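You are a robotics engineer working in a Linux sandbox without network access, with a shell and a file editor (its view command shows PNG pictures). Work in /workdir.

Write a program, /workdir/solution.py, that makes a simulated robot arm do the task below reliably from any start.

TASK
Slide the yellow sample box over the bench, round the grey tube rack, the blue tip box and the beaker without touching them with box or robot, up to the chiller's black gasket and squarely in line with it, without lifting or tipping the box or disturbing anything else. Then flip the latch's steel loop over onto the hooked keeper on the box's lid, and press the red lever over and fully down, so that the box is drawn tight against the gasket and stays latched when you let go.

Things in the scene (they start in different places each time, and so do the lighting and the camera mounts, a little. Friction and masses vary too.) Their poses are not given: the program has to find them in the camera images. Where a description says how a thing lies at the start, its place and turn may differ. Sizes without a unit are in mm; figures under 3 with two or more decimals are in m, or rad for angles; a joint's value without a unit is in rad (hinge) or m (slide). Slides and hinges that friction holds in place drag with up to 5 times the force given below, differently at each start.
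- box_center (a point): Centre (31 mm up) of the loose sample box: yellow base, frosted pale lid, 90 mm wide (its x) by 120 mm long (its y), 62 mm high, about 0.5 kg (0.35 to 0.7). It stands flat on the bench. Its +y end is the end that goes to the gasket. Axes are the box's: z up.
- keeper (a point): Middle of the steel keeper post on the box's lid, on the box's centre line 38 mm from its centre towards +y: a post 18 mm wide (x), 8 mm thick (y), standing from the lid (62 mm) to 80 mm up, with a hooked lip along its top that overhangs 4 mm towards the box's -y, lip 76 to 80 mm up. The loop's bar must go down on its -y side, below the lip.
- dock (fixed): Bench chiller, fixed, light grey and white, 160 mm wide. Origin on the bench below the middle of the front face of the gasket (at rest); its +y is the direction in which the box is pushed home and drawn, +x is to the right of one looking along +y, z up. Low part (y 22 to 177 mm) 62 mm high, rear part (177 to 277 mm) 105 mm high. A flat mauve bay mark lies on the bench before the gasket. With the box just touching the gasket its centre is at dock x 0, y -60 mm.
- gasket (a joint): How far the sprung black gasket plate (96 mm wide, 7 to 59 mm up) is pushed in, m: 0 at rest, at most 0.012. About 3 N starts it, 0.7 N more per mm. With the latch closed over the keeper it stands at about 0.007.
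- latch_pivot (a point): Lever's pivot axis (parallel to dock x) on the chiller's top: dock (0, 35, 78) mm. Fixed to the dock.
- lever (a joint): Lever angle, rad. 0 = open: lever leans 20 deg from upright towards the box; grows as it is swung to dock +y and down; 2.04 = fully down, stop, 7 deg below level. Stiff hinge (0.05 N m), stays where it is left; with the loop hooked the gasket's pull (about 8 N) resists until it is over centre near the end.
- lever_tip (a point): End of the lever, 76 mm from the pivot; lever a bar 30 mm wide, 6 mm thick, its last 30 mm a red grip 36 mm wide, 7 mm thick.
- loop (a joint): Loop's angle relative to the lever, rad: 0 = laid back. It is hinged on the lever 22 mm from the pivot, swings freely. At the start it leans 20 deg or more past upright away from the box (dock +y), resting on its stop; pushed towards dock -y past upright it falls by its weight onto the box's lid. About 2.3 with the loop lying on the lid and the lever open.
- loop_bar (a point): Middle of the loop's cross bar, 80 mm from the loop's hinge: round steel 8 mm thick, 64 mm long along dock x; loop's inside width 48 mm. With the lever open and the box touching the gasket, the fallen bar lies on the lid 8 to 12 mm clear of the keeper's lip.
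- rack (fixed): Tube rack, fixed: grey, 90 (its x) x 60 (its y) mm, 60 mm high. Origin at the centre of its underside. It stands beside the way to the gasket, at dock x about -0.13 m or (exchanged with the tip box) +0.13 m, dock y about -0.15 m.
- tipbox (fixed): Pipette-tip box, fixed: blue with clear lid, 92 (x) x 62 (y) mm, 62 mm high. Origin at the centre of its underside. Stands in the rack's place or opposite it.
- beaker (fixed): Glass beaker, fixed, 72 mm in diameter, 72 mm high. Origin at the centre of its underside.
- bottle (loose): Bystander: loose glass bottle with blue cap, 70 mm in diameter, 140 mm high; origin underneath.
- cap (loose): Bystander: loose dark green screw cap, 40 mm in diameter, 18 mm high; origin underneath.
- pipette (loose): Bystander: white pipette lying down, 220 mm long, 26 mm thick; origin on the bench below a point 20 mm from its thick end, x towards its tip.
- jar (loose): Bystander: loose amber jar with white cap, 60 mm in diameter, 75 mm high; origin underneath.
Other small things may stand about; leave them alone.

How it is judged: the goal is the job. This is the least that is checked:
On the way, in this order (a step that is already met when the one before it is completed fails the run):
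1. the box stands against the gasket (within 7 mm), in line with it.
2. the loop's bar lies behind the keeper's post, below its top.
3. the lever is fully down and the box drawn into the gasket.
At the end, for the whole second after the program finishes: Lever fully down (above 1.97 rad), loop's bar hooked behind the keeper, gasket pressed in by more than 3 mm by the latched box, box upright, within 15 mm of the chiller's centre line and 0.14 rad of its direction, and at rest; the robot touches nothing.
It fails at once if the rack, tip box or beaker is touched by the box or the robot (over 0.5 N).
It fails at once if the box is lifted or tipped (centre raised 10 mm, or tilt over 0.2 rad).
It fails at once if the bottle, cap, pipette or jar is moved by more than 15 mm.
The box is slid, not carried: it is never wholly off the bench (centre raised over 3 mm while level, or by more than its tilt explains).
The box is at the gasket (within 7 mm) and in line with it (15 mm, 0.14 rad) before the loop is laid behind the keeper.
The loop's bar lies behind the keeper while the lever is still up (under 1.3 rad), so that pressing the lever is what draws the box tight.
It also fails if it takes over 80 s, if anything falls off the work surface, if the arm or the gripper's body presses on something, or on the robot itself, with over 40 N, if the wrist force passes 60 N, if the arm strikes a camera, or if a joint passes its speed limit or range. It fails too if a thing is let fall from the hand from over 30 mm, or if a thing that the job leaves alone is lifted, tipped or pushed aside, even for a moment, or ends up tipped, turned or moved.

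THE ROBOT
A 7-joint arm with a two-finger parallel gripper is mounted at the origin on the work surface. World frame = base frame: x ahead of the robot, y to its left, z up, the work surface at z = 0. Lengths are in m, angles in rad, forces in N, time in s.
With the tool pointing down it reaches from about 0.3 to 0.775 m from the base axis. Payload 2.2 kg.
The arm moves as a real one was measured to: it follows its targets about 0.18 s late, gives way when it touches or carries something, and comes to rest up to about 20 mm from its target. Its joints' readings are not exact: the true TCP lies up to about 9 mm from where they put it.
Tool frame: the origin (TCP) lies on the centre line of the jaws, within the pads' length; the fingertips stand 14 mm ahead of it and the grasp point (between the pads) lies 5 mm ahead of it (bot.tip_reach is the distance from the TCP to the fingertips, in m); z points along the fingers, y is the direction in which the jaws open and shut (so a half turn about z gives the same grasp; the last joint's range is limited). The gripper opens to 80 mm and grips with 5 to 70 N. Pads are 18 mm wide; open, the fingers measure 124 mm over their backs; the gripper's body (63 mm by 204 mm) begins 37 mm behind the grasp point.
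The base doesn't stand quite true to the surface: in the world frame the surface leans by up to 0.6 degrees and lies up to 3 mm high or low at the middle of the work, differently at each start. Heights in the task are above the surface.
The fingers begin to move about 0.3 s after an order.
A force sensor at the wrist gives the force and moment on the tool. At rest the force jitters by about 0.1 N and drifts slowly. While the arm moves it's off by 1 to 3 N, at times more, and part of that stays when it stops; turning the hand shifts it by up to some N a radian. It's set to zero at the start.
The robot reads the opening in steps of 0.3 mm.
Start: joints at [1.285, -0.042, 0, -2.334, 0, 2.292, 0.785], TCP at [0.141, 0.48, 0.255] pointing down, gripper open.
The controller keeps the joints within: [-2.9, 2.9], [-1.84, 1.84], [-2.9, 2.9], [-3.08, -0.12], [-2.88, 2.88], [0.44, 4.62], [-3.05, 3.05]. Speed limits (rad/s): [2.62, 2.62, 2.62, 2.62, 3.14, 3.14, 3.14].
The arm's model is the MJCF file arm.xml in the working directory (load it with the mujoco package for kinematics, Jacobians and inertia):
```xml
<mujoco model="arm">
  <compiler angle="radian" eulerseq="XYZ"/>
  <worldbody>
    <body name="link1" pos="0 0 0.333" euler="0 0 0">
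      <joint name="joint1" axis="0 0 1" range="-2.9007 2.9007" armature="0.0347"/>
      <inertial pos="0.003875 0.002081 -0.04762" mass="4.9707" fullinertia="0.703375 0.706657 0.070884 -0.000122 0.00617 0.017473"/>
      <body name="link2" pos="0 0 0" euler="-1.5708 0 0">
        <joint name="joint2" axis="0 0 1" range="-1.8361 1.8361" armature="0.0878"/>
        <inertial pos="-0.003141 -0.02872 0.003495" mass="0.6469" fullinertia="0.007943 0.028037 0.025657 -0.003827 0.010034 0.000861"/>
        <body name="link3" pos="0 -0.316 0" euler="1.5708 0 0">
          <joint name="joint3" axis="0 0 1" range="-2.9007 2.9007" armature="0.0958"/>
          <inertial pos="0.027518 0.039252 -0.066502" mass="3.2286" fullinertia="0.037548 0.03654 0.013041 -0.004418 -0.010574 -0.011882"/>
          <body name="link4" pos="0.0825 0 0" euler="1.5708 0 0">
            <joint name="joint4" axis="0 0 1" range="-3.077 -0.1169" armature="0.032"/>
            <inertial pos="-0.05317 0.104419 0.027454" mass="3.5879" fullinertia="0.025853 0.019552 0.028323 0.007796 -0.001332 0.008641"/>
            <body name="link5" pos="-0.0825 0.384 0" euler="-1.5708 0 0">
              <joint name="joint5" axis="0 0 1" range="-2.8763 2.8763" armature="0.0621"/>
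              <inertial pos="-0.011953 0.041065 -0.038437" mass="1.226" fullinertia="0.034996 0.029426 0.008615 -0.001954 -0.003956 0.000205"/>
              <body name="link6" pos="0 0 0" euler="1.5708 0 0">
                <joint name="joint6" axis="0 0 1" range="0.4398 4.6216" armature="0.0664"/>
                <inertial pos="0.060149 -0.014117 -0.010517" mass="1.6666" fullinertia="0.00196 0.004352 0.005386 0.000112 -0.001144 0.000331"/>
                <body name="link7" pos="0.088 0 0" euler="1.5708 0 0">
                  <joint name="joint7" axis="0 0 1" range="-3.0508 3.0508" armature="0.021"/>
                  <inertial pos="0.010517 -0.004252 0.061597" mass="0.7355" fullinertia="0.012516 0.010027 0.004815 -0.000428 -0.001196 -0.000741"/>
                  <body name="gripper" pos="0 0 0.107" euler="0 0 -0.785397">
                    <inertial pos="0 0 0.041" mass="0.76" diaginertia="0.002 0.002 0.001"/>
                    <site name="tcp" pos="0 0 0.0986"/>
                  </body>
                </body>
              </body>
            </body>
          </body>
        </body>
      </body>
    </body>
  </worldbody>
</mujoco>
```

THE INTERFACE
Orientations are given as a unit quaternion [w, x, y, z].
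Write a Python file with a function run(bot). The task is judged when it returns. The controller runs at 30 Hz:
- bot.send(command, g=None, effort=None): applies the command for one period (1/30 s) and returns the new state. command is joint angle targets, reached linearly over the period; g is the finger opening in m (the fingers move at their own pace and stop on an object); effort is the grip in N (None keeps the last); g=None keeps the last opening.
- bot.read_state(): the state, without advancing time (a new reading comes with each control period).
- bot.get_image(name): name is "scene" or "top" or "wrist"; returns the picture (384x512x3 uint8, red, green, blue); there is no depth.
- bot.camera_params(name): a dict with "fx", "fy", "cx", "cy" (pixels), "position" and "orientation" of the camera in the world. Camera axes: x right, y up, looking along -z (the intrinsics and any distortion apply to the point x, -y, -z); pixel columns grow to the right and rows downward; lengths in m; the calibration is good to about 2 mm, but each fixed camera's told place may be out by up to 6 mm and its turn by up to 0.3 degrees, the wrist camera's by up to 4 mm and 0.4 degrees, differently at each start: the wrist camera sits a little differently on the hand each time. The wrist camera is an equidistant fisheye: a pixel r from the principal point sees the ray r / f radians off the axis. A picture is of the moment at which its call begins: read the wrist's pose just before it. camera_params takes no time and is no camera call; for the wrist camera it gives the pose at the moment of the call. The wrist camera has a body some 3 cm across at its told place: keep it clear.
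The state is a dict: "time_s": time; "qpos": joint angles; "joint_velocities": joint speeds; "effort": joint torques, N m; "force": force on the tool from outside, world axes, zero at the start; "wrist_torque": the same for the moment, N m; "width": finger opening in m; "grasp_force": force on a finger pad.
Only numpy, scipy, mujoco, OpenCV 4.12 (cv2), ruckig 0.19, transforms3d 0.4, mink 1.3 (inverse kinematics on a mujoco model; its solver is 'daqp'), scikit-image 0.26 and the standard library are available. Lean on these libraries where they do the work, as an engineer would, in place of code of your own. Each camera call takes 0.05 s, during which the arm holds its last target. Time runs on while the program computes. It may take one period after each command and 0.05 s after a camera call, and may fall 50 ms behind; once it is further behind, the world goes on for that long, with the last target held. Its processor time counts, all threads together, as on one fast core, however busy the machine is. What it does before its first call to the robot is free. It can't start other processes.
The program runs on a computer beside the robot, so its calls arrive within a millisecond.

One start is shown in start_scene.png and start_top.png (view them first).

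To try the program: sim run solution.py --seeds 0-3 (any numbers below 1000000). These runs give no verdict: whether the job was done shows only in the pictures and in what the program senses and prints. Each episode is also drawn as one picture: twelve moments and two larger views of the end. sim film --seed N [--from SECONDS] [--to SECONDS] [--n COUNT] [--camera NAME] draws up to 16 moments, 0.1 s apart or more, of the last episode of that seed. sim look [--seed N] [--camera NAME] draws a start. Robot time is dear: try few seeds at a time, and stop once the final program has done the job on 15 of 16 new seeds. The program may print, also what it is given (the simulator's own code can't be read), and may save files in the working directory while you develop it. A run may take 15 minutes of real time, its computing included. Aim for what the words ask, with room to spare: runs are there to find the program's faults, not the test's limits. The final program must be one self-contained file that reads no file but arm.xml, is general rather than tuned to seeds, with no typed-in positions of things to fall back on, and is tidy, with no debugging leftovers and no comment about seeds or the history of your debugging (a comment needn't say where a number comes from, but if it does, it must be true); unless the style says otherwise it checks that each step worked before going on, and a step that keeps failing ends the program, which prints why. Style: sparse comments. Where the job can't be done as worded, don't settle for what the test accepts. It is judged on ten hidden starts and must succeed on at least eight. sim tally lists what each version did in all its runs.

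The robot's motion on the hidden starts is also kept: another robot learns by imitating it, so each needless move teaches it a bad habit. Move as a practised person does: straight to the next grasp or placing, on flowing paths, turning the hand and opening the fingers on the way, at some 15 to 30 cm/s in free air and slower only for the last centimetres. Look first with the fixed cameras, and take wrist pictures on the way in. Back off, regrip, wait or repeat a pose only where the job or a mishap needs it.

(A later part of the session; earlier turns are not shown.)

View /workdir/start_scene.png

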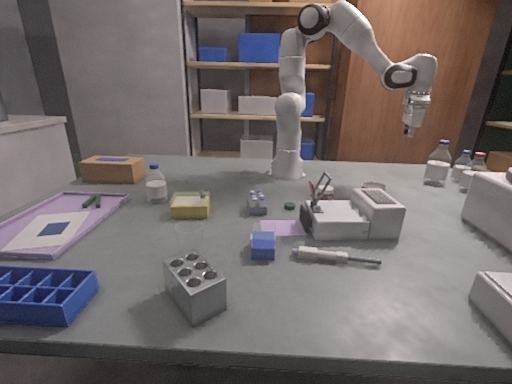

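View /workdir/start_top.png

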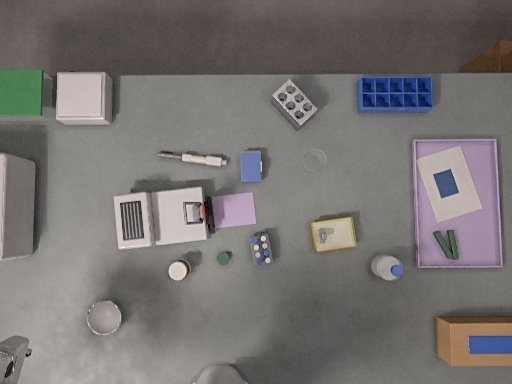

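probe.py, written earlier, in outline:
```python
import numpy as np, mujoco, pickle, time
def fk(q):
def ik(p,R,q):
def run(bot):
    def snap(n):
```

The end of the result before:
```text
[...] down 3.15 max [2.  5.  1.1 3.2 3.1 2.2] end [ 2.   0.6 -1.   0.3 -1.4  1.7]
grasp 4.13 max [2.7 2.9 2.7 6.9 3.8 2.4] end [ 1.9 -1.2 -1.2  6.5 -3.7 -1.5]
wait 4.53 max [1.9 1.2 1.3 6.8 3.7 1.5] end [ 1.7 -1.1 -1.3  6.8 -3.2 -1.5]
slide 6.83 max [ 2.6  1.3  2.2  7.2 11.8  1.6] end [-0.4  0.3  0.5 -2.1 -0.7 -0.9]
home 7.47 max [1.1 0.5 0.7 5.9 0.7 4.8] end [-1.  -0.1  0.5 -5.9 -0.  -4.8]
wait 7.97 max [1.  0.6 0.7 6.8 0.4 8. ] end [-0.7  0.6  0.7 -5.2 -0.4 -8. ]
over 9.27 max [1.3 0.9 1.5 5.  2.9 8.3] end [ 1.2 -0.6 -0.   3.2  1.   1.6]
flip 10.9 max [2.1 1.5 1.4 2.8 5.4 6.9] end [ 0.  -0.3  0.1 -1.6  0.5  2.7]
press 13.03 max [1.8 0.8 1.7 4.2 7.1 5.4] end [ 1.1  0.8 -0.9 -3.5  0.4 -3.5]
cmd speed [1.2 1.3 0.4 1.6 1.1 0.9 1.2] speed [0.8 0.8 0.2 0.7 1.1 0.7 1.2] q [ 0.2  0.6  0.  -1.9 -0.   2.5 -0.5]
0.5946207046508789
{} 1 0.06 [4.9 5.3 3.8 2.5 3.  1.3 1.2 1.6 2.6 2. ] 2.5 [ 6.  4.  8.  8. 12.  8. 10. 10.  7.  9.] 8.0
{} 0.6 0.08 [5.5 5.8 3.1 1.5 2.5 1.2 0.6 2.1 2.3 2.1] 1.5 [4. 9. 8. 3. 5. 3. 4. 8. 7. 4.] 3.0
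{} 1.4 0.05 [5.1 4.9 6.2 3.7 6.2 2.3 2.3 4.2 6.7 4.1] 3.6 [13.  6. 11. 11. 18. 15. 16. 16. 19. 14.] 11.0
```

```bash
cd /workdir; cat > hook.py <<'E'


import pickle as _pk, hashlib as _h, sys as _sys, time as _time
_LOG={'st':[],'im':[],'fit':[]}
class _Spy:
    def __init__(s,b): s.b=b; s.tip_reach=b.tip_reach
    def read_state(s): return s.b.read_state()
    def camera_params(s,n): return s.b.camera_params(n)
    def get_image(s,n):
        st,c=s.b.read_state(),s.b.camera_params(n); im=s.b.get_image(n); _LOG['im'].append((n,st,c,im)); return im
    def send(s,q,g=None,e=None):
        r=s.b.send(q,g,e); f=_sys._getframe(1); a=f.f_locals['self']; names=[]
        while f: names.append(f.f_code.co_name); f=f.f_back
        ph=next((n for n in names if hasattr(Job,n) and n not in('repeat','run')),'?')
        _LOG['st'].append(dict(r,cmd=np.array(q),g=g,ref=a.sent[0].copy(),trim=a.trim.copy(),tare=a.tare.copy(),phase=ph)); return r
_fo=fit_outlines
def fit_outlines(view,colour,outlines,to_world,guess,*a,**k):
    r=_fo(view,colour,outlines,to_world,guess,*a,**k); p=sample_outlines(outlines,.004)[0]
    _LOG['fit'].append(dict(im=len(_LOG['im'])-1 if view.tool else 0,colour=colour,guess=np.array(guess),out=None if r is None else r.copy(),px0=view.project(to_world(np.array(guess),p)),px=None if r is None else view.project(to_world(r,p)),eye=view.eye.copy())); return r
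_run=run
def run(bot):
    try: _run(_Spy(bot))
    finally:
        k=_h.md5(_LOG['im'][0][2]['position'].tobytes()).hexdigest()[:6]; print('log',k)
        _pk.dump(_LOG,open(f'data/run_{k}.pkl','wb'))
E
cat > show.py <<'E'
import pickle,sys,numpy as np,cv2,solution as S
from probe import fk
from scipy.spatial.transform import Rotation as Ro
np.set_printoptions(precision=4,suppress=True,linewidth=190)
L=pickle.load(open(f'data/run_{sys.argv[1]}.pkl','rb'));n=int(sys.argv[2]) if len(sys.argv)>2 else 0
V={i:cv2.resize(m[3][...,::-1],None,fx=2,fy=2) for i,m in enumerate(L['im'])};nm={S.YELLOW:'box',S.MAUVE:'dock',S.RED:'lever',S.DARK:'pads'};dock=None
for f in L['fit']:
    print(f['im'],round(L['im'][f['im']][1]['time_s'],2),nm.get(f['colour']),f['guess'],None if f['out'] is None else (f['out']-f['guess'])*1e3)
    if nm.get(f['colour'])=='dock' and f['out'] is not None: dock=f['out']
    for p in (f['px'] if f['px'] is not None else f['px0']): cv2.circle(V[f['im']],tuple(int(v) for v in p*2+.5),1,(0,255,0) if f['px'] is not None else (0,0,255),-1)
W=[cv2.resize(V[i],None,fx=.65,fy=.65,interpolation=cv2.INTER_AREA) for i in V if i>1]
while len(W)%3:W.append(W[0]*0)
if W:cv2.imwrite('/tmp/a.png',np.vstack([np.hstack(W[i:i+3]) for i in range(0,len(W),3)]))
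if n:
  for s in L['st'][::n]:
    p,R=fk(s['qpos']);tip=p+.0136*R[:,2];Z=S.turn_z(dock[3]);e=(tip-s['ref'][:3])@Z;r=Ro.from_matrix(R@S.hand_rotation(s['ref']).T).as_rotvec()
    if s['time_s']>2: print(f"{s['time_s']:.2f} {s['phase'][:9]:9}",((tip-dock[:3])@Z*1e3).round(1),(e*1e3).round(1),(r*1e3).round(),'F',((s['force']-s['tare'])@Z).round(1),'trim',s['trim'][:3].round(1),round(s['width']*1e3,1),round(s['grasp_force']))
E
cat solution.py hook.py > dev.py; sim run dev.py --seeds 0
```

```text
seed 0: ran (14.75 s, 0.12 s of it while the program computed)
  peaks (forces smoothed over 0.04 s; joint_speed as a share of its limit): {'wrist_N': 30.56, 'joint_speed': 0.37}
  printed:
    box at the gasket: 3.5 mm aside, gap 1.6 mm, turned 0.002 rad
    stopped: the hand met something unexpected
    log 141baf
seed 0 drawn, picture: /workdir/pics/film_14_0.png
1 run
```

```bash
cd /workdir; python show.py 141baf 3
```

View /tmp/a.png

View /workdir/pics/film_14_0.png

```text
1 0.05 pads [0. 0. 0.] [ 1.3444 -1.169   0.8421]
0 0.0 dock [ 0.5999  0.0578  0.     -0.0746] [-1.6183 -3.4483  0.     15.9513]
2 2.65 box [ 0.5004 -0.2677  0.      0.058 ] [  0.3228 -16.165    2.877  -36.8005]
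3 3.33 box [ 0.5007 -0.2838  0.0029  0.0212] [-3.4175  2.0316 -8.461   6.4957]
4 5.55 box [ 0.561  -0.2434 -0.0075 -0.0346] [ 0.4881  2.8199  3.1761 -2.7146]
4 5.55 dock [ 0.5986  0.0382  0.0029 -0.0586] [  4.0562   4.6538  -0.6131 -23.8852]
5 6.07 box [ 0.5851 -0.1723 -0.0038 -0.0801] [ 0.0083 -0.1782  0.6473 -0.4812]
5 6.07 dock [ 0.6027  0.0428  0.0023 -0.0825] [-1.3798  0.4654  1.4456 -1.7554]
6 8.48 box [ 0.5977 -0.0177 -0.0022 -0.0809] [ 0.147  -0.5388  0.1288 -1.4481]
6 8.48 lever [0.   0.05 0.  ] [-1.7507 45.958   1.7288]
2.05 approach_ [-238.4    4.4  200.5] [-0.4  0.4 -0.5] [-4. -1.  2.] F [0.6 0.2 0.2] trim [-1.2 -1.5  3.4] 80.6 0
2.15 approach_ [-221.4  -20.5  198.8] [ 0.2  0.5 -0. ] [-3. -2.  1.] F [-0.9  0.6 -0.3] trim [-1.1 -1.5  3.4] 80.6 0
2.25 approach_ [-204.1  -46.   196.8] [ 1.  -0.   0.1] [-3. -5.  0.] F [0.2 0.  0.9] trim [-1.2 -1.6  3.4] 80.6 0
2.35 approach_ [-187.5  -71.9  194.3] [ 1.1 -0.9 -0.3] [-3. -5. -1.] F [-0.2  0.  -0.2] trim [-1.3 -1.5  3.4] 80.6 0
2.45 approach_ [-171.5  -97.3  191.8] [ 0.7 -1.3 -0.5] [-4. -4. -1.] F [-0.6  0.6 -0.2] trim [-1.4 -1.4  3.5] 80.6 0
2.55 approach_ [-155.5 -122.2  189.7] [ 0.3 -1.2 -0.5] [-4. -2. -1.] F [-0.5 -0.   0. ] trim [-1.5 -1.2  3.5] 80.6 0
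2.65 approach_ [-139.2 -146.8  187.8] [ 0.2 -0.8 -0.2] [-4. -2. -0.] F [-0.1 -0.   0.2] trim [-1.5 -1.1  3.6] 80.6 0
2.80 grip_keep [-115.6 -182.5  184.7] [ 1.8 -3.2 -0.5] [-4. -0. -0.] F [-0.3  0.5 -0.9] trim [-1.5 -1.   3.6] 80.6 0
2.90 grip_keep [-101.8 -204.1  181.3] [ 0.3 -0.3 -0.5] [-5.  1.  0.] F [ 0.4 -0.3  1. ] trim [-1.6 -0.8  3.7] 80.6 0
3.00 grip_keep [ -91.3 -224.   174.4] [-0.4  1.5 -0.1] [-4.  3.  1.] F [-0.1 -1.2  1.4] trim [-1.6 -0.8  3.7] 80.6 0
3.10 grip_keep [ -85.5 -241.9  163.1] [-0.3  1.1  0.3] [-4.  3.  1.] F [0.7 0.8 1.1] trim [-1.6 -1.   3.7] 80.6 0
3.20 grip_keep [ -83.  -257.9  149.3] [-0.4 -0.3  0.2] [-5.  3.  1.] F [-0.6 -0.6  0.3] trim [-1.6 -1.1  3.7] 80.6 0
3.30 grip_keep [ -81.2 -272.6  135.2] [-0.9 -1.  -0.3] [-5.  3.  1.] F [-0.1 -1.2 -0.2] trim [-1.5 -1.   3.7] 80.6 0
3.45 grip_keep [ -79.1 -287.4  116.9] [-1.  -1.8 -2.4] [4. 4. 2.] F [-0.7  0.1  0.6] trim [-1.4 -1.   3.6] 80.6 0
3.55 grip_keep [ -78.6 -291.3  107.4] [-1.2 -0.6 -1.1] [3. 5. 2.] F [0.1 0.2 0. ] trim [-1.2 -0.9  3.9] 80.6 0
3.65 grip_keep [ -79.3 -292.2   99.6] [-1.9  0.4  0.5] [4. 6. 4.] F [-0.6  1.3  0.4] trim [-1.  -0.8  3.9] 80.6 0
3.75 grip_keep [ -79.6 -292.9   93.2] [-1.9  0.4  1.7] [3. 6. 4.] F [-0.4  1.4  0.5] trim [-0.8 -0.9  3.8] 77.2 0
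3.85 grip_keep [ -79.8 -293.4   87.3] [-1.5 -0.3  2. ] [1. 5. 3.] F [-0.2  1.3  1.2] trim [-0.6 -1.   3.6] 68.0 0
3.95 grip_keep [ -80.2 -293.6   80.9] [-1.3 -0.7  1.6] [-1.  5.  4.] F [-0.5  1.5  0.7] trim [-0.4 -0.9  3.4] 58.2 0
4.05 grip_keep [ -80.6 -293.1   74.2] [-1.  -0.5  0.8] [-1.  5.  3.] F [-0.3  1.3  0.9] trim [-0.3 -0.8  3.2] 48.1 0
4.15 grip_keep [ -80.9 -292.3   67.8] [-0.8 -0.   0.2] [-0.  5.  3.] F [-0.4  1.3  0.5] trim [-0.2 -0.8  3.1] 38.3 0
4.25 grip_keep [ -80.5 -292.1   65.7] [0.1 0.  2.6] [-0.  2.  2.] F [-0.7  1.6  6.1] trim [-0.1 -0.8  3.1] 34.6 2
4.35 grip_keep [ -80.1 -292.2   66.5] [ 0.7 -0.2  4.1] [-1.  1.  2.] F [-0.6  1.6  1.7] trim [-0.1 -0.8  2.7] 34.0 0
4.45 grip_keep [ -80.1 -292.2   66.6] [ 0.8 -0.1  2.4] [-1.  1.  1.] F [-0.5  1.6  1.3] trim [-0.2 -0.8  2.2] 34.0 0
4.55 grip_keep [ -80.  -292.2   66.6] [ 0.9 -0.1 -0.4] [-1.  1.  0.] F [-0.  -0.2  0.1] trim [-0.3 -0.8  2. ] 30.5 0
4.65 grip_keep [ -80.  -292.2   66.6] [ 1.  -0.1 -2.2] [-0.  1. -0.] F [ 0.1 -0.2  0. ] trim [-0.4 -0.7  2.2] 21.6 0
4.75 slide_hom [ -80.1 -292.2   66.6] [ 0.9 -0.1 -2.4] [-0.  1. -1.] F [ 0.  -0.3  0.6] trim [-0.5 -0.7  2.2] 17.6 30
4.85 slide_hom [ -80.1 -292.2   66.6] [ 0.9 -0.1 -2.4] [-0.  1. -1.] F [ 0.1 -0.2  0.4] trim [-0.6 -0.7  1.6] 17.6 30
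4.95 slide_hom [ -79.9 -292.1   66.5] [-0.4 -0.3 -2.4] [-0.  1.  1.] F [-1.9 -0.6  2.3] trim [-0.7 -0.7  1. ] 17.6 30
5.05 slide_hom [ -76.5 -291.2   66.6] [-3.2 -1.1 -2.4] [-1.  0.  4.] F [-2.4 -1.2  1.4] trim [-0.5 -0.6  0.7] 17.6 30
5.15 slide_hom [ -66.4 -288.1   66.6] [-4.5 -2.  -2.3] [-0. -1.  3.] F [-2.8 -1.8  0.8] trim [-0.1 -0.5  0.3] 17.6 30
5.25 slide_hom [ -52.6 -281.9   66.7] [-3.9 -2.3 -2.2] [ 1. -2.  2.] F [-0.8 -2.7  2.2] trim [ 0.5 -0.3 -0.2] 17.6 30
5.35 slide_hom [ -39.2 -272.4   66.9] [-2.4 -1.5 -2.1] [ 3. -2.  1.] F [-0.4 -1.5  2.5] trim [ 0.9 -0.  -0.6] 17.6 30
5.45 slide_hom [ -27.4 -260.9   67. ] [-0.9 -0.7 -2. ] [ 3. -2.  1.] F [-0.5 -1.6  2.5] trim [ 1.1  0.1 -0.8] 17.6 30
5.55 slide_hom [ -18.  -248.2   67.1] [-0.  -0.2 -1.9] [ 2. -3.  1.] F [-0.1 -1.2  3.3] trim [ 1.2  0.1 -1. ] 17.6 30
5.70 slide_hom [  -8.6 -228.8   67.3] [ 1.   1.2 -1.7] [ 0. -2.  2.] F [-0.  -1.9  1.2] trim [ 1.2  0.2 -1.3] 17.6 30
5.80 slide_hom [  -4.  -216.5   67.3] [ 1.3 -0.8 -1.7] [ 1. -3.  1.] F [ 0.4 -2.1  4. ] trim [ 1.1  0.1 -1.4] 17.6 30
5.90 slide_hom [  -1.2 -203.5   67.4] [ 1.6 -2.5 -1.6] [ 1. -3.  0.] F [ 0.2 -3.   3.5] trim [ 0.9  0.3 -1.4] 17.6 30
6.00 slide_hom [   0.5 -188.8   67.5] [ 1.6 -2.7 -1.5] [ 2. -3. -0.] F [ 0.7 -1.6  3.8] trim [ 0.8  0.6 -1.3] 17.6 30
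6.15 slide_hom [   2.1 -164.5   67.6] [ 1.6  1.6 -1.4] [ 4. -2.  1.] F [-0.  -1.3  3.7] trim [ 0.6  1.1 -1.3] 17.6 30
6.25 slide_hom [   2.4 -149.6   67.7] [ 1.4  1.5 -1.3] [ 3. -1.  3.] F [-0.3 -1.8  3.6] trim [ 0.4  0.9 -1.3] 17.6 30
6.35 slide_hom [   2.3 -135.9   67.8] [ 1.5  0.2 -1.2] [ 2. -1.  2.] F [ 0.1 -2.   3.8] trim [ 0.2  0.8 -1.2] 17.6 30
6.45 slide_hom [   1.5 -122.6   67.9] [ 1.4 -1.2 -1.1] [ 2. -1.  1.] F [ 0.1 -1.7  3.2] trim [ 0.1  0.9 -1.3] 17.6 30
6.55 slide_hom [   0.7 -109.3   67.9] [ 1.1 -1.6 -1. ] [ 2. -1.  1.] F [-0.6 -2.6  3.5] trim [-0.1  1.  -1.3] 17.6 30
6.65 slide_hom [  0.3 -95.8  68. ] [ 0.8 -1.1 -1. ] [ 3. -0.  1.] F [ 0.6 -2.2  3.6] trim [-0.2  1.2 -1.3] 17.6 30
6.75 slide_hom [  0.3 -82.1  68.1] [ 0.8 -0.4 -0.9] [ 3. -0.  2.] F [ 0.1 -2.1  3.9] trim [-0.3  1.3 -1.2] 17.6 30
6.85 slide_hom [  0.3 -68.6  68.2] [ 0.9  0.1 -0.8] [ 3. -0.  2.] F [ 0.8 -1.9  4.3] trim [-0.4  1.4 -1.2] 17.6 30
6.95 slide_hom [  0.5 -55.5  68.3] [ 1.   0.3 -0.7] [ 2. -0.  2.] F [-0.1 -1.8  4.3] trim [-0.5  1.4 -0.9] 17.6 30
7.05 slide_hom [  0.7 -43.8  68.3] [ 1.2  0.2 -0.6] [ 3. -0.  2.] F [ 0.1 -1.8  4.5] trim [-0.6  1.3 -0.8] 17.6 30
7.15 slide_hom [  1.1 -34.7  68.4] [ 1.6  0.5 -0.5] [ 4. -0.  2.] F [ 0.3 -1.   4.1] trim [-0.8  1.3 -0.7] 17.6 30
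7.25 slide_hom [  1.1 -28.3  68.5] [ 1.6  1.  -0.5] [ 5. -0.  2.] F [ 0.1 -1.2  2.6] trim [-1.   1.3 -0.7] 17.6 30
7.35 slide_hom [  1.  -24.2  68.5] [ 1.5  1.2 -0.5] [ 5. -0.  4.] F [ 0.5 -1.5  3.6] trim [-1.2  1.1 -0.8] 17.6 30
7.45 slide_hom [  0.9 -22.9  68.5] [ 1.5 -0.6 -0.5] [ 4. -0.  5.] F [-2.4 -3.6  6.8] trim [-1.4  1.1 -0.4] 17.6 30
7.55 slide_hom [  0.9 -22.9  68.5] [ 1.4 -3.1 -0.4] [ 3. -0.  4.] F [-2.1 -4.7  5.2] trim [-1.5  1.2  0.1] 17.6 30
7.65 let_go    [  0.9 -22.5  68.5] [ 1.5 -5.2 -0.4] [ 2. -0.  3.] F [-1.8 -5.8  5.1] trim [-1.7  1.7  0.4] 17.6 30
7.75 let_go    [  0.9 -22.2  68.6] [ 1.5 -5.7 -0.4] [ 2. -0.  2.] F [-1.8 -5.7  4.7] trim [-1.8  2.4  0.8] 17.6 30
7.85 let_go    [  0.9 -21.2  68.6] [ 1.4 -4.8 -0.4] [ 2. -0.  3.] F [-0.3 -6.1  4.1] trim [-1.9  3.1  0.9] 17.6 30
7.95 let_go    [  0.5 -19.4  68.4] [ 1.  -2.8 -0.5] [3. 0. 4.] F [ 0.  -2.1  1.4] trim [-2.   3.6  0.9] 21.0 1
8.05 dock_box  [ -0.2 -15.9  68.3] [-0.   2.1 -0.5] [ 4.  1. 10.] F [-0.1 -0.7  1.6] trim [-2.1  3.8  1. ] 30.0 1
8.15 dock_box  [ -0.7 -14.6  68.3] [-1.2  5.7 -0.4] [ 5.  3. 12.] F [-0.8 -0.2  2.2] trim [-2.1  3.4  1. ] 38.3 1
8.25 dock_box  [ -0.4 -14.7  69.2] [-1.3  7.  -1.2] [ 5.  3. 10.] F [ 0.4 -0.3 -0.9] trim [-2.   2.6  1.1] 39.7 0
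8.35 dock_box  [ -0.1 -16.   75. ] [-1.   5.9 -3.1] [ 4.  3. -1.] F [-0.1 -0.6 -1.3] trim [-1.9  1.8  1.3] 40.0 0
8.45 dock_box  [  0.  -18.4  88.2] [-0.9  3.5 -4.6] [ 2.  2. -6.] F [-0.6 -0.4 -0.9] trim [-1.8  1.1  1.8] 40.0 0
8.60 flip_loop [  1.  -20.8 116. ] [ 0.   1.1 -0.5] [ 2. -1. -9.] F [ 0.6 -0.8 -0.1] trim [-1.8  0.8  2.4] 40.0 0
8.70 flip_loop [  1.2 -20.4 133.9] [ 0.4  1.1 -0.4] [ 3. -4. -8.] F [ 0.3 -1.5  0. ] trim [-1.8  0.7  2.5] 40.0 0
8.80 flip_loop [  0.5 -17.1 149.5] [-0.2  1.6 -0.9] [ 3. -3. -5.] F [ 0.8 -1.1 -0.5] trim [-1.9  0.5  2.5] 40.0 0
8.90 flip_loop [ -1.  -10.1 162.1] [-1.1  2.  -1.4] [ 5.  1. -2.] F [ 0.2 -1.4 -0.5] trim [-1.8  0.3  2.7] 36.6 0
9.00 flip_loop [ -1.8  -1.2 172.8] [-1.1  1.7 -1.5] [ 4.  2. -2.] F [-0.  -1.1  0.4] trim [-1.7  0.1  2.9] 27.6 0
9.10 flip_loop [ -2.    9.5 181.6] [-0.6  1.2 -1.3] [ 2.  1. -4.] F [-0.3 -0.9 -0. ] trim [-1.6 -0.1  3. ] 17.6 0
9.20 flip_loop [ -2.4  23.4 186.9] [-0.8  0.7 -1.2] [ 2.  0. -4.] F [ 0.2 -1.1 -0.4] trim [-1.5 -0.2  3.2] 7.8 0
9.30 flip_loop [ -2.1  40.3 189.9] [-0.4  0.4 -0.7] [ 2. -3. -5.] F [-0.  -0.6 -1. ] trim [-1.5 -0.3  3.3] 1.2 0
9.40 flip_loop [ -1.8  58.2 191.4] [-0.   0.5 -0.3] [ 2. -6. -5.] F [-0.7  0.1  0.6] trim [-1.4 -0.4  3.4] 0.6 0
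9.50 flip_loop [ -1.8  74.9 189.7] [-0.1  0.1 -0.1] [ 1. -7. -6.] F [-0.3  0.9  0.1] trim [-1.4 -0.4  3.4] 0.6 0
9.60 flip_loop [ -2.2  88.2 183.1] [-0.4 -0.5 -0.1] [-1. -4. -7.] F [1.1 0.7 0.6] trim [-1.4 -0.4  3.4] 0.6 0
9.70 flip_loop [ -2.9  95.2 172.6] [-1.2 -0.8 -0.2] [-1. -0. -6.] F [-0.3  0.8 -1.2] trim [-1.3 -0.3  3.4] 0.6 0
9.80 flip_loop [ -2.6  96.2 162.2] [-0.9 -0.3  0.2] [-1.  1. -5.] F [ 0.2  0.7 -1.3] trim [-1.2 -0.3  3.4] 0.6 0
9.90 flip_loop [ -2.1  92.5 155.9] [-0.4  0.6  0.5] [-0. -0. -9.] F [-0.1  0.8 -1.9] trim [-1.1 -0.3  3.4] 0.6 0
10.00 flip_loop [ -1.9  84.7 154.5] [-0.1  1.   0.3] [-0. -1. -9.] F [ 0.1  0.8 -1.7] trim [-1.1 -0.4  3.3] 0.6 0
10.10 flip_loop [ -1.7  75.  156. ] [ 0.   0.9 -0.2] [-0. -0. -8.] F [ 0.5  0.3 -0.6] trim [-1.1 -0.5  3.3] 0.6 0
10.20 flip_loop [ -1.4  65.1 158.5] [ 0.4  0.6 -0.4] [ 0. -1. -7.] F [-0.1  0.5 -1.1] trim [-1.1 -0.6  3.4] 0.6 0
10.30 flip_loop [ -1.2  55.1 160.6] [ 0.5  0.3 -0.4] [ 1. -1. -6.] F [ 0.4 -0.2 -0.4] trim [-1.2 -0.6  3.4] 0.6 0
10.40 flip_loop [ -1.5  45.  161.5] [ 0.3  0.  -0.4] [ 1.  0. -5.] F [-0.1  0.3 -0.6] trim [-1.2 -0.6  3.5] 0.6 0
10.50 flip_loop [ -1.8  35.1 161.5] [-0.  -0.1 -0.3] [ 1.  1. -5.] F [ 0.3 -0.2 -0.3] trim [-1.2 -0.6  3.5] 0.6 0
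10.60 flip_loop [ -1.7  25.3 161.1] [ 0.   0.  -0.2] [ 1.  1. -4.] F [ 0.5 -0.1 -0.8] trim [-1.2 -0.6  3.5] 0.6 0
10.70 flip_loop [ -1.6  14.6 160.8] [ 0.1  0.2 -0.1] [ 1.  1. -3.] F [ 0.8 -0.2 -0.2] trim [-1.2 -0.6  3.6] 0.6 0
10.80 flip_loop [ -1.6   3.5 160.3] [ 0.1  0.4 -0.2] [ 1.  1. -2.] F [-0.3 -1.1 -0.3] trim [-1.3 -0.7  3.6] 0.6 0
10.90 flip_loop [ -1.7  -5.3 157.4] [ 0.   0.2 -0.2] [ 1.  0. -2.] F [ 0.6 -1.  -0.4] trim [-1.3 -0.7  3.6] 0.6 0
11.00 flip_loop [ -1.9  -9.3 150.9] [-0.2 -0.3  0.4] [ 1.  0. -2.] F [ 0.3 -0.8 -0.8] trim [-1.3 -0.7  3.6] 0.6 0
11.15 close_lev [ -1.8  -9.2 139.1] [-0.1 -0.3 -0.2] [-1.  0.  0.] F [-0.5  0.6 -0.8] trim [-1.3 -0.7  3.5] 0.6 0
11.25 close_lev [ -1.8  -7.6 134.7] [-0.   0.   0.2] [-0.  0.  3.] F [-0.1  0.5 -0.5] trim [-1.2 -0.7  3.5] 0.6 0
11.35 close_lev [ -2.3  -4.  134. ] [-0.5 -0.3  0.4] [0. 0. 6.] F [-0.7  0.1 -0. ] trim [-1.2 -0.7  3.5] 0.6 0
11.45 close_lev [ -2.5   2.5 134.6] [-0.8 -1.1  0.2] [ 0. -1.  6.] F [-0.2  0.  -0.7] trim [-1.1 -0.6  3.5] 0.6 0
11.55 close_lev [ -2.4   9.7 135.9] [-0.7 -2.7  0.3] [-2. -4.  4.] F [-2.7 -3.4  3. ] trim [-1.  -0.5  3.4] 0.6 2
11.65 close_lev [ -2.7  14.4 137.2] [-1.  -6.9  0.5] [-4. -1.  1.] F [-1.5 -3.7  1.9] trim [-0.9  0.   3.4] 0.6 2
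11.75 close_lev [ -2.8  21.4 138.4] [-1.1 -8.8  1.3] [-3. -2.  0.] F [-2.2 -4.6  2.9] trim [-0.7  0.9  3.3] 0.6 2
11.85 close_lev [ -3.1  32.1 139. ] [-1.4 -7.   2.7] [-2. -4.  1.] F [-1.5 -4.6  2.3] trim [-0.5  1.9  3.1] 0.6 2
11.95 close_lev [ -3.3  43.7 137.7] [-1.6 -4.1  3.4] [-1. -5.  2.] F [-0.6 -4.   2.5] trim [-0.2  2.7  2.7] 0.6 2
12.05 close_lev [ -3.6  54.4 134.4] [-1.8 -1.8  3.2] [-1. -3.  3.] F [-1.3 -3.2  2.3] trim [-0.   3.   2.3] 0.6 3
12.15 close_lev [ -3.6  63.1 129.8] [-1.9 -1.   2.9] [-1. -1.  3.] F [-1.5 -3.5  3.7] trim [0.2 3.2 2. ] 0.6 3
12.25 close_lev [ -3.8  70.2 124.5] [-2.  -1.   2.8] [-1.  1.  3.] F [-2.5 -2.8  4. ] trim [0.5 3.3 1.6] 0.6 3
12.35 close_lev [ -3.9  76.6 118.2] [-2.1 -1.1  2.7] [-1.  1.  3.] F [-2.2 -3.2  3.4] trim [0.7 3.4 1.3] 0.6 3
12.45 close_lev [ -3.9  82.  110.6] [-2.2 -1.3  2.1] [-1.  1.  2.] F [-3.4 -3.5  4. ] trim [1.  3.5 1. ] 0.6 2
12.55 close_lev [ -4.   86.3 102. ] [-2.3 -1.6  1.1] [-1.  2.  2.] F [-2.9 -3.8  3.6] trim [1.3 3.6 0.7] 0.6 2
12.65 close_lev [-3.5 89.8 93.2] [-1.7 -1.7  0.5] [-1.  1.  1.] F [-2.2 -3.2  3.6] trim [1.5 3.8 0.6] 0.6 2
12.75 close_lev [-2.  93.6 85.4] [-0.3 -0.4  1.1] [-0. -4.  1.] F [-2.3 -2.9  4.1] trim [1.7 4.  0.6] 0.6 2
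12.85 close_lev [-0.8 96.8 79.5] [1.  1.4 2.5] [ 1. -8.  4.] F [ -7.3 -11.2  21.8] trim [1.7 4.  0.4] 0.6 12
12.95 close_lev [-0.3 97.3 79.6] [1.5 1.4 7.5] [  1. -10.   5.] F [-2.7 -6.9 13.1] trim [ 1.5  3.8 -0.2] 0.6 7
13.05 close_lev [-0.2 97.2 79.5] [ 1.5  1.2 10.8] [  1. -10.   4.] F [-4.1 -4.6 13.4] trim [ 1.3  3.7 -1.2] 0.6 6
13.15 close_lev [-0.3 97.2 79.3] [ 1.5  1.2 13.6] [ 1. -9.  4.] F [-4.4 -4.5 17.1] trim [ 1.1  3.6 -2.6] 0.6 8
13.25 close_lev [-0.4 97.2 79.2] [ 1.4  1.1 16.5] [ 1. -9.  4.] F [-5.  -4.6 20.7] trim [ 0.9  3.4 -4.4] 0.6 10
13.35 close_lev [-0.4 97.1 79. ] [ 1.3  1.1 19.2] [ 1. -9.  4.] F [-5.4 -4.9 24.4] trim [ 0.8  3.3 -6.4] 0.6 12
13.45 close_lev [-0.5 97.1 78.8] [ 1.3  1.1 21.6] [ 0. -9.  4.] F [-5.9 -4.8 27.5] trim [ 0.6  3.2 -8.9] 0.6 13
```

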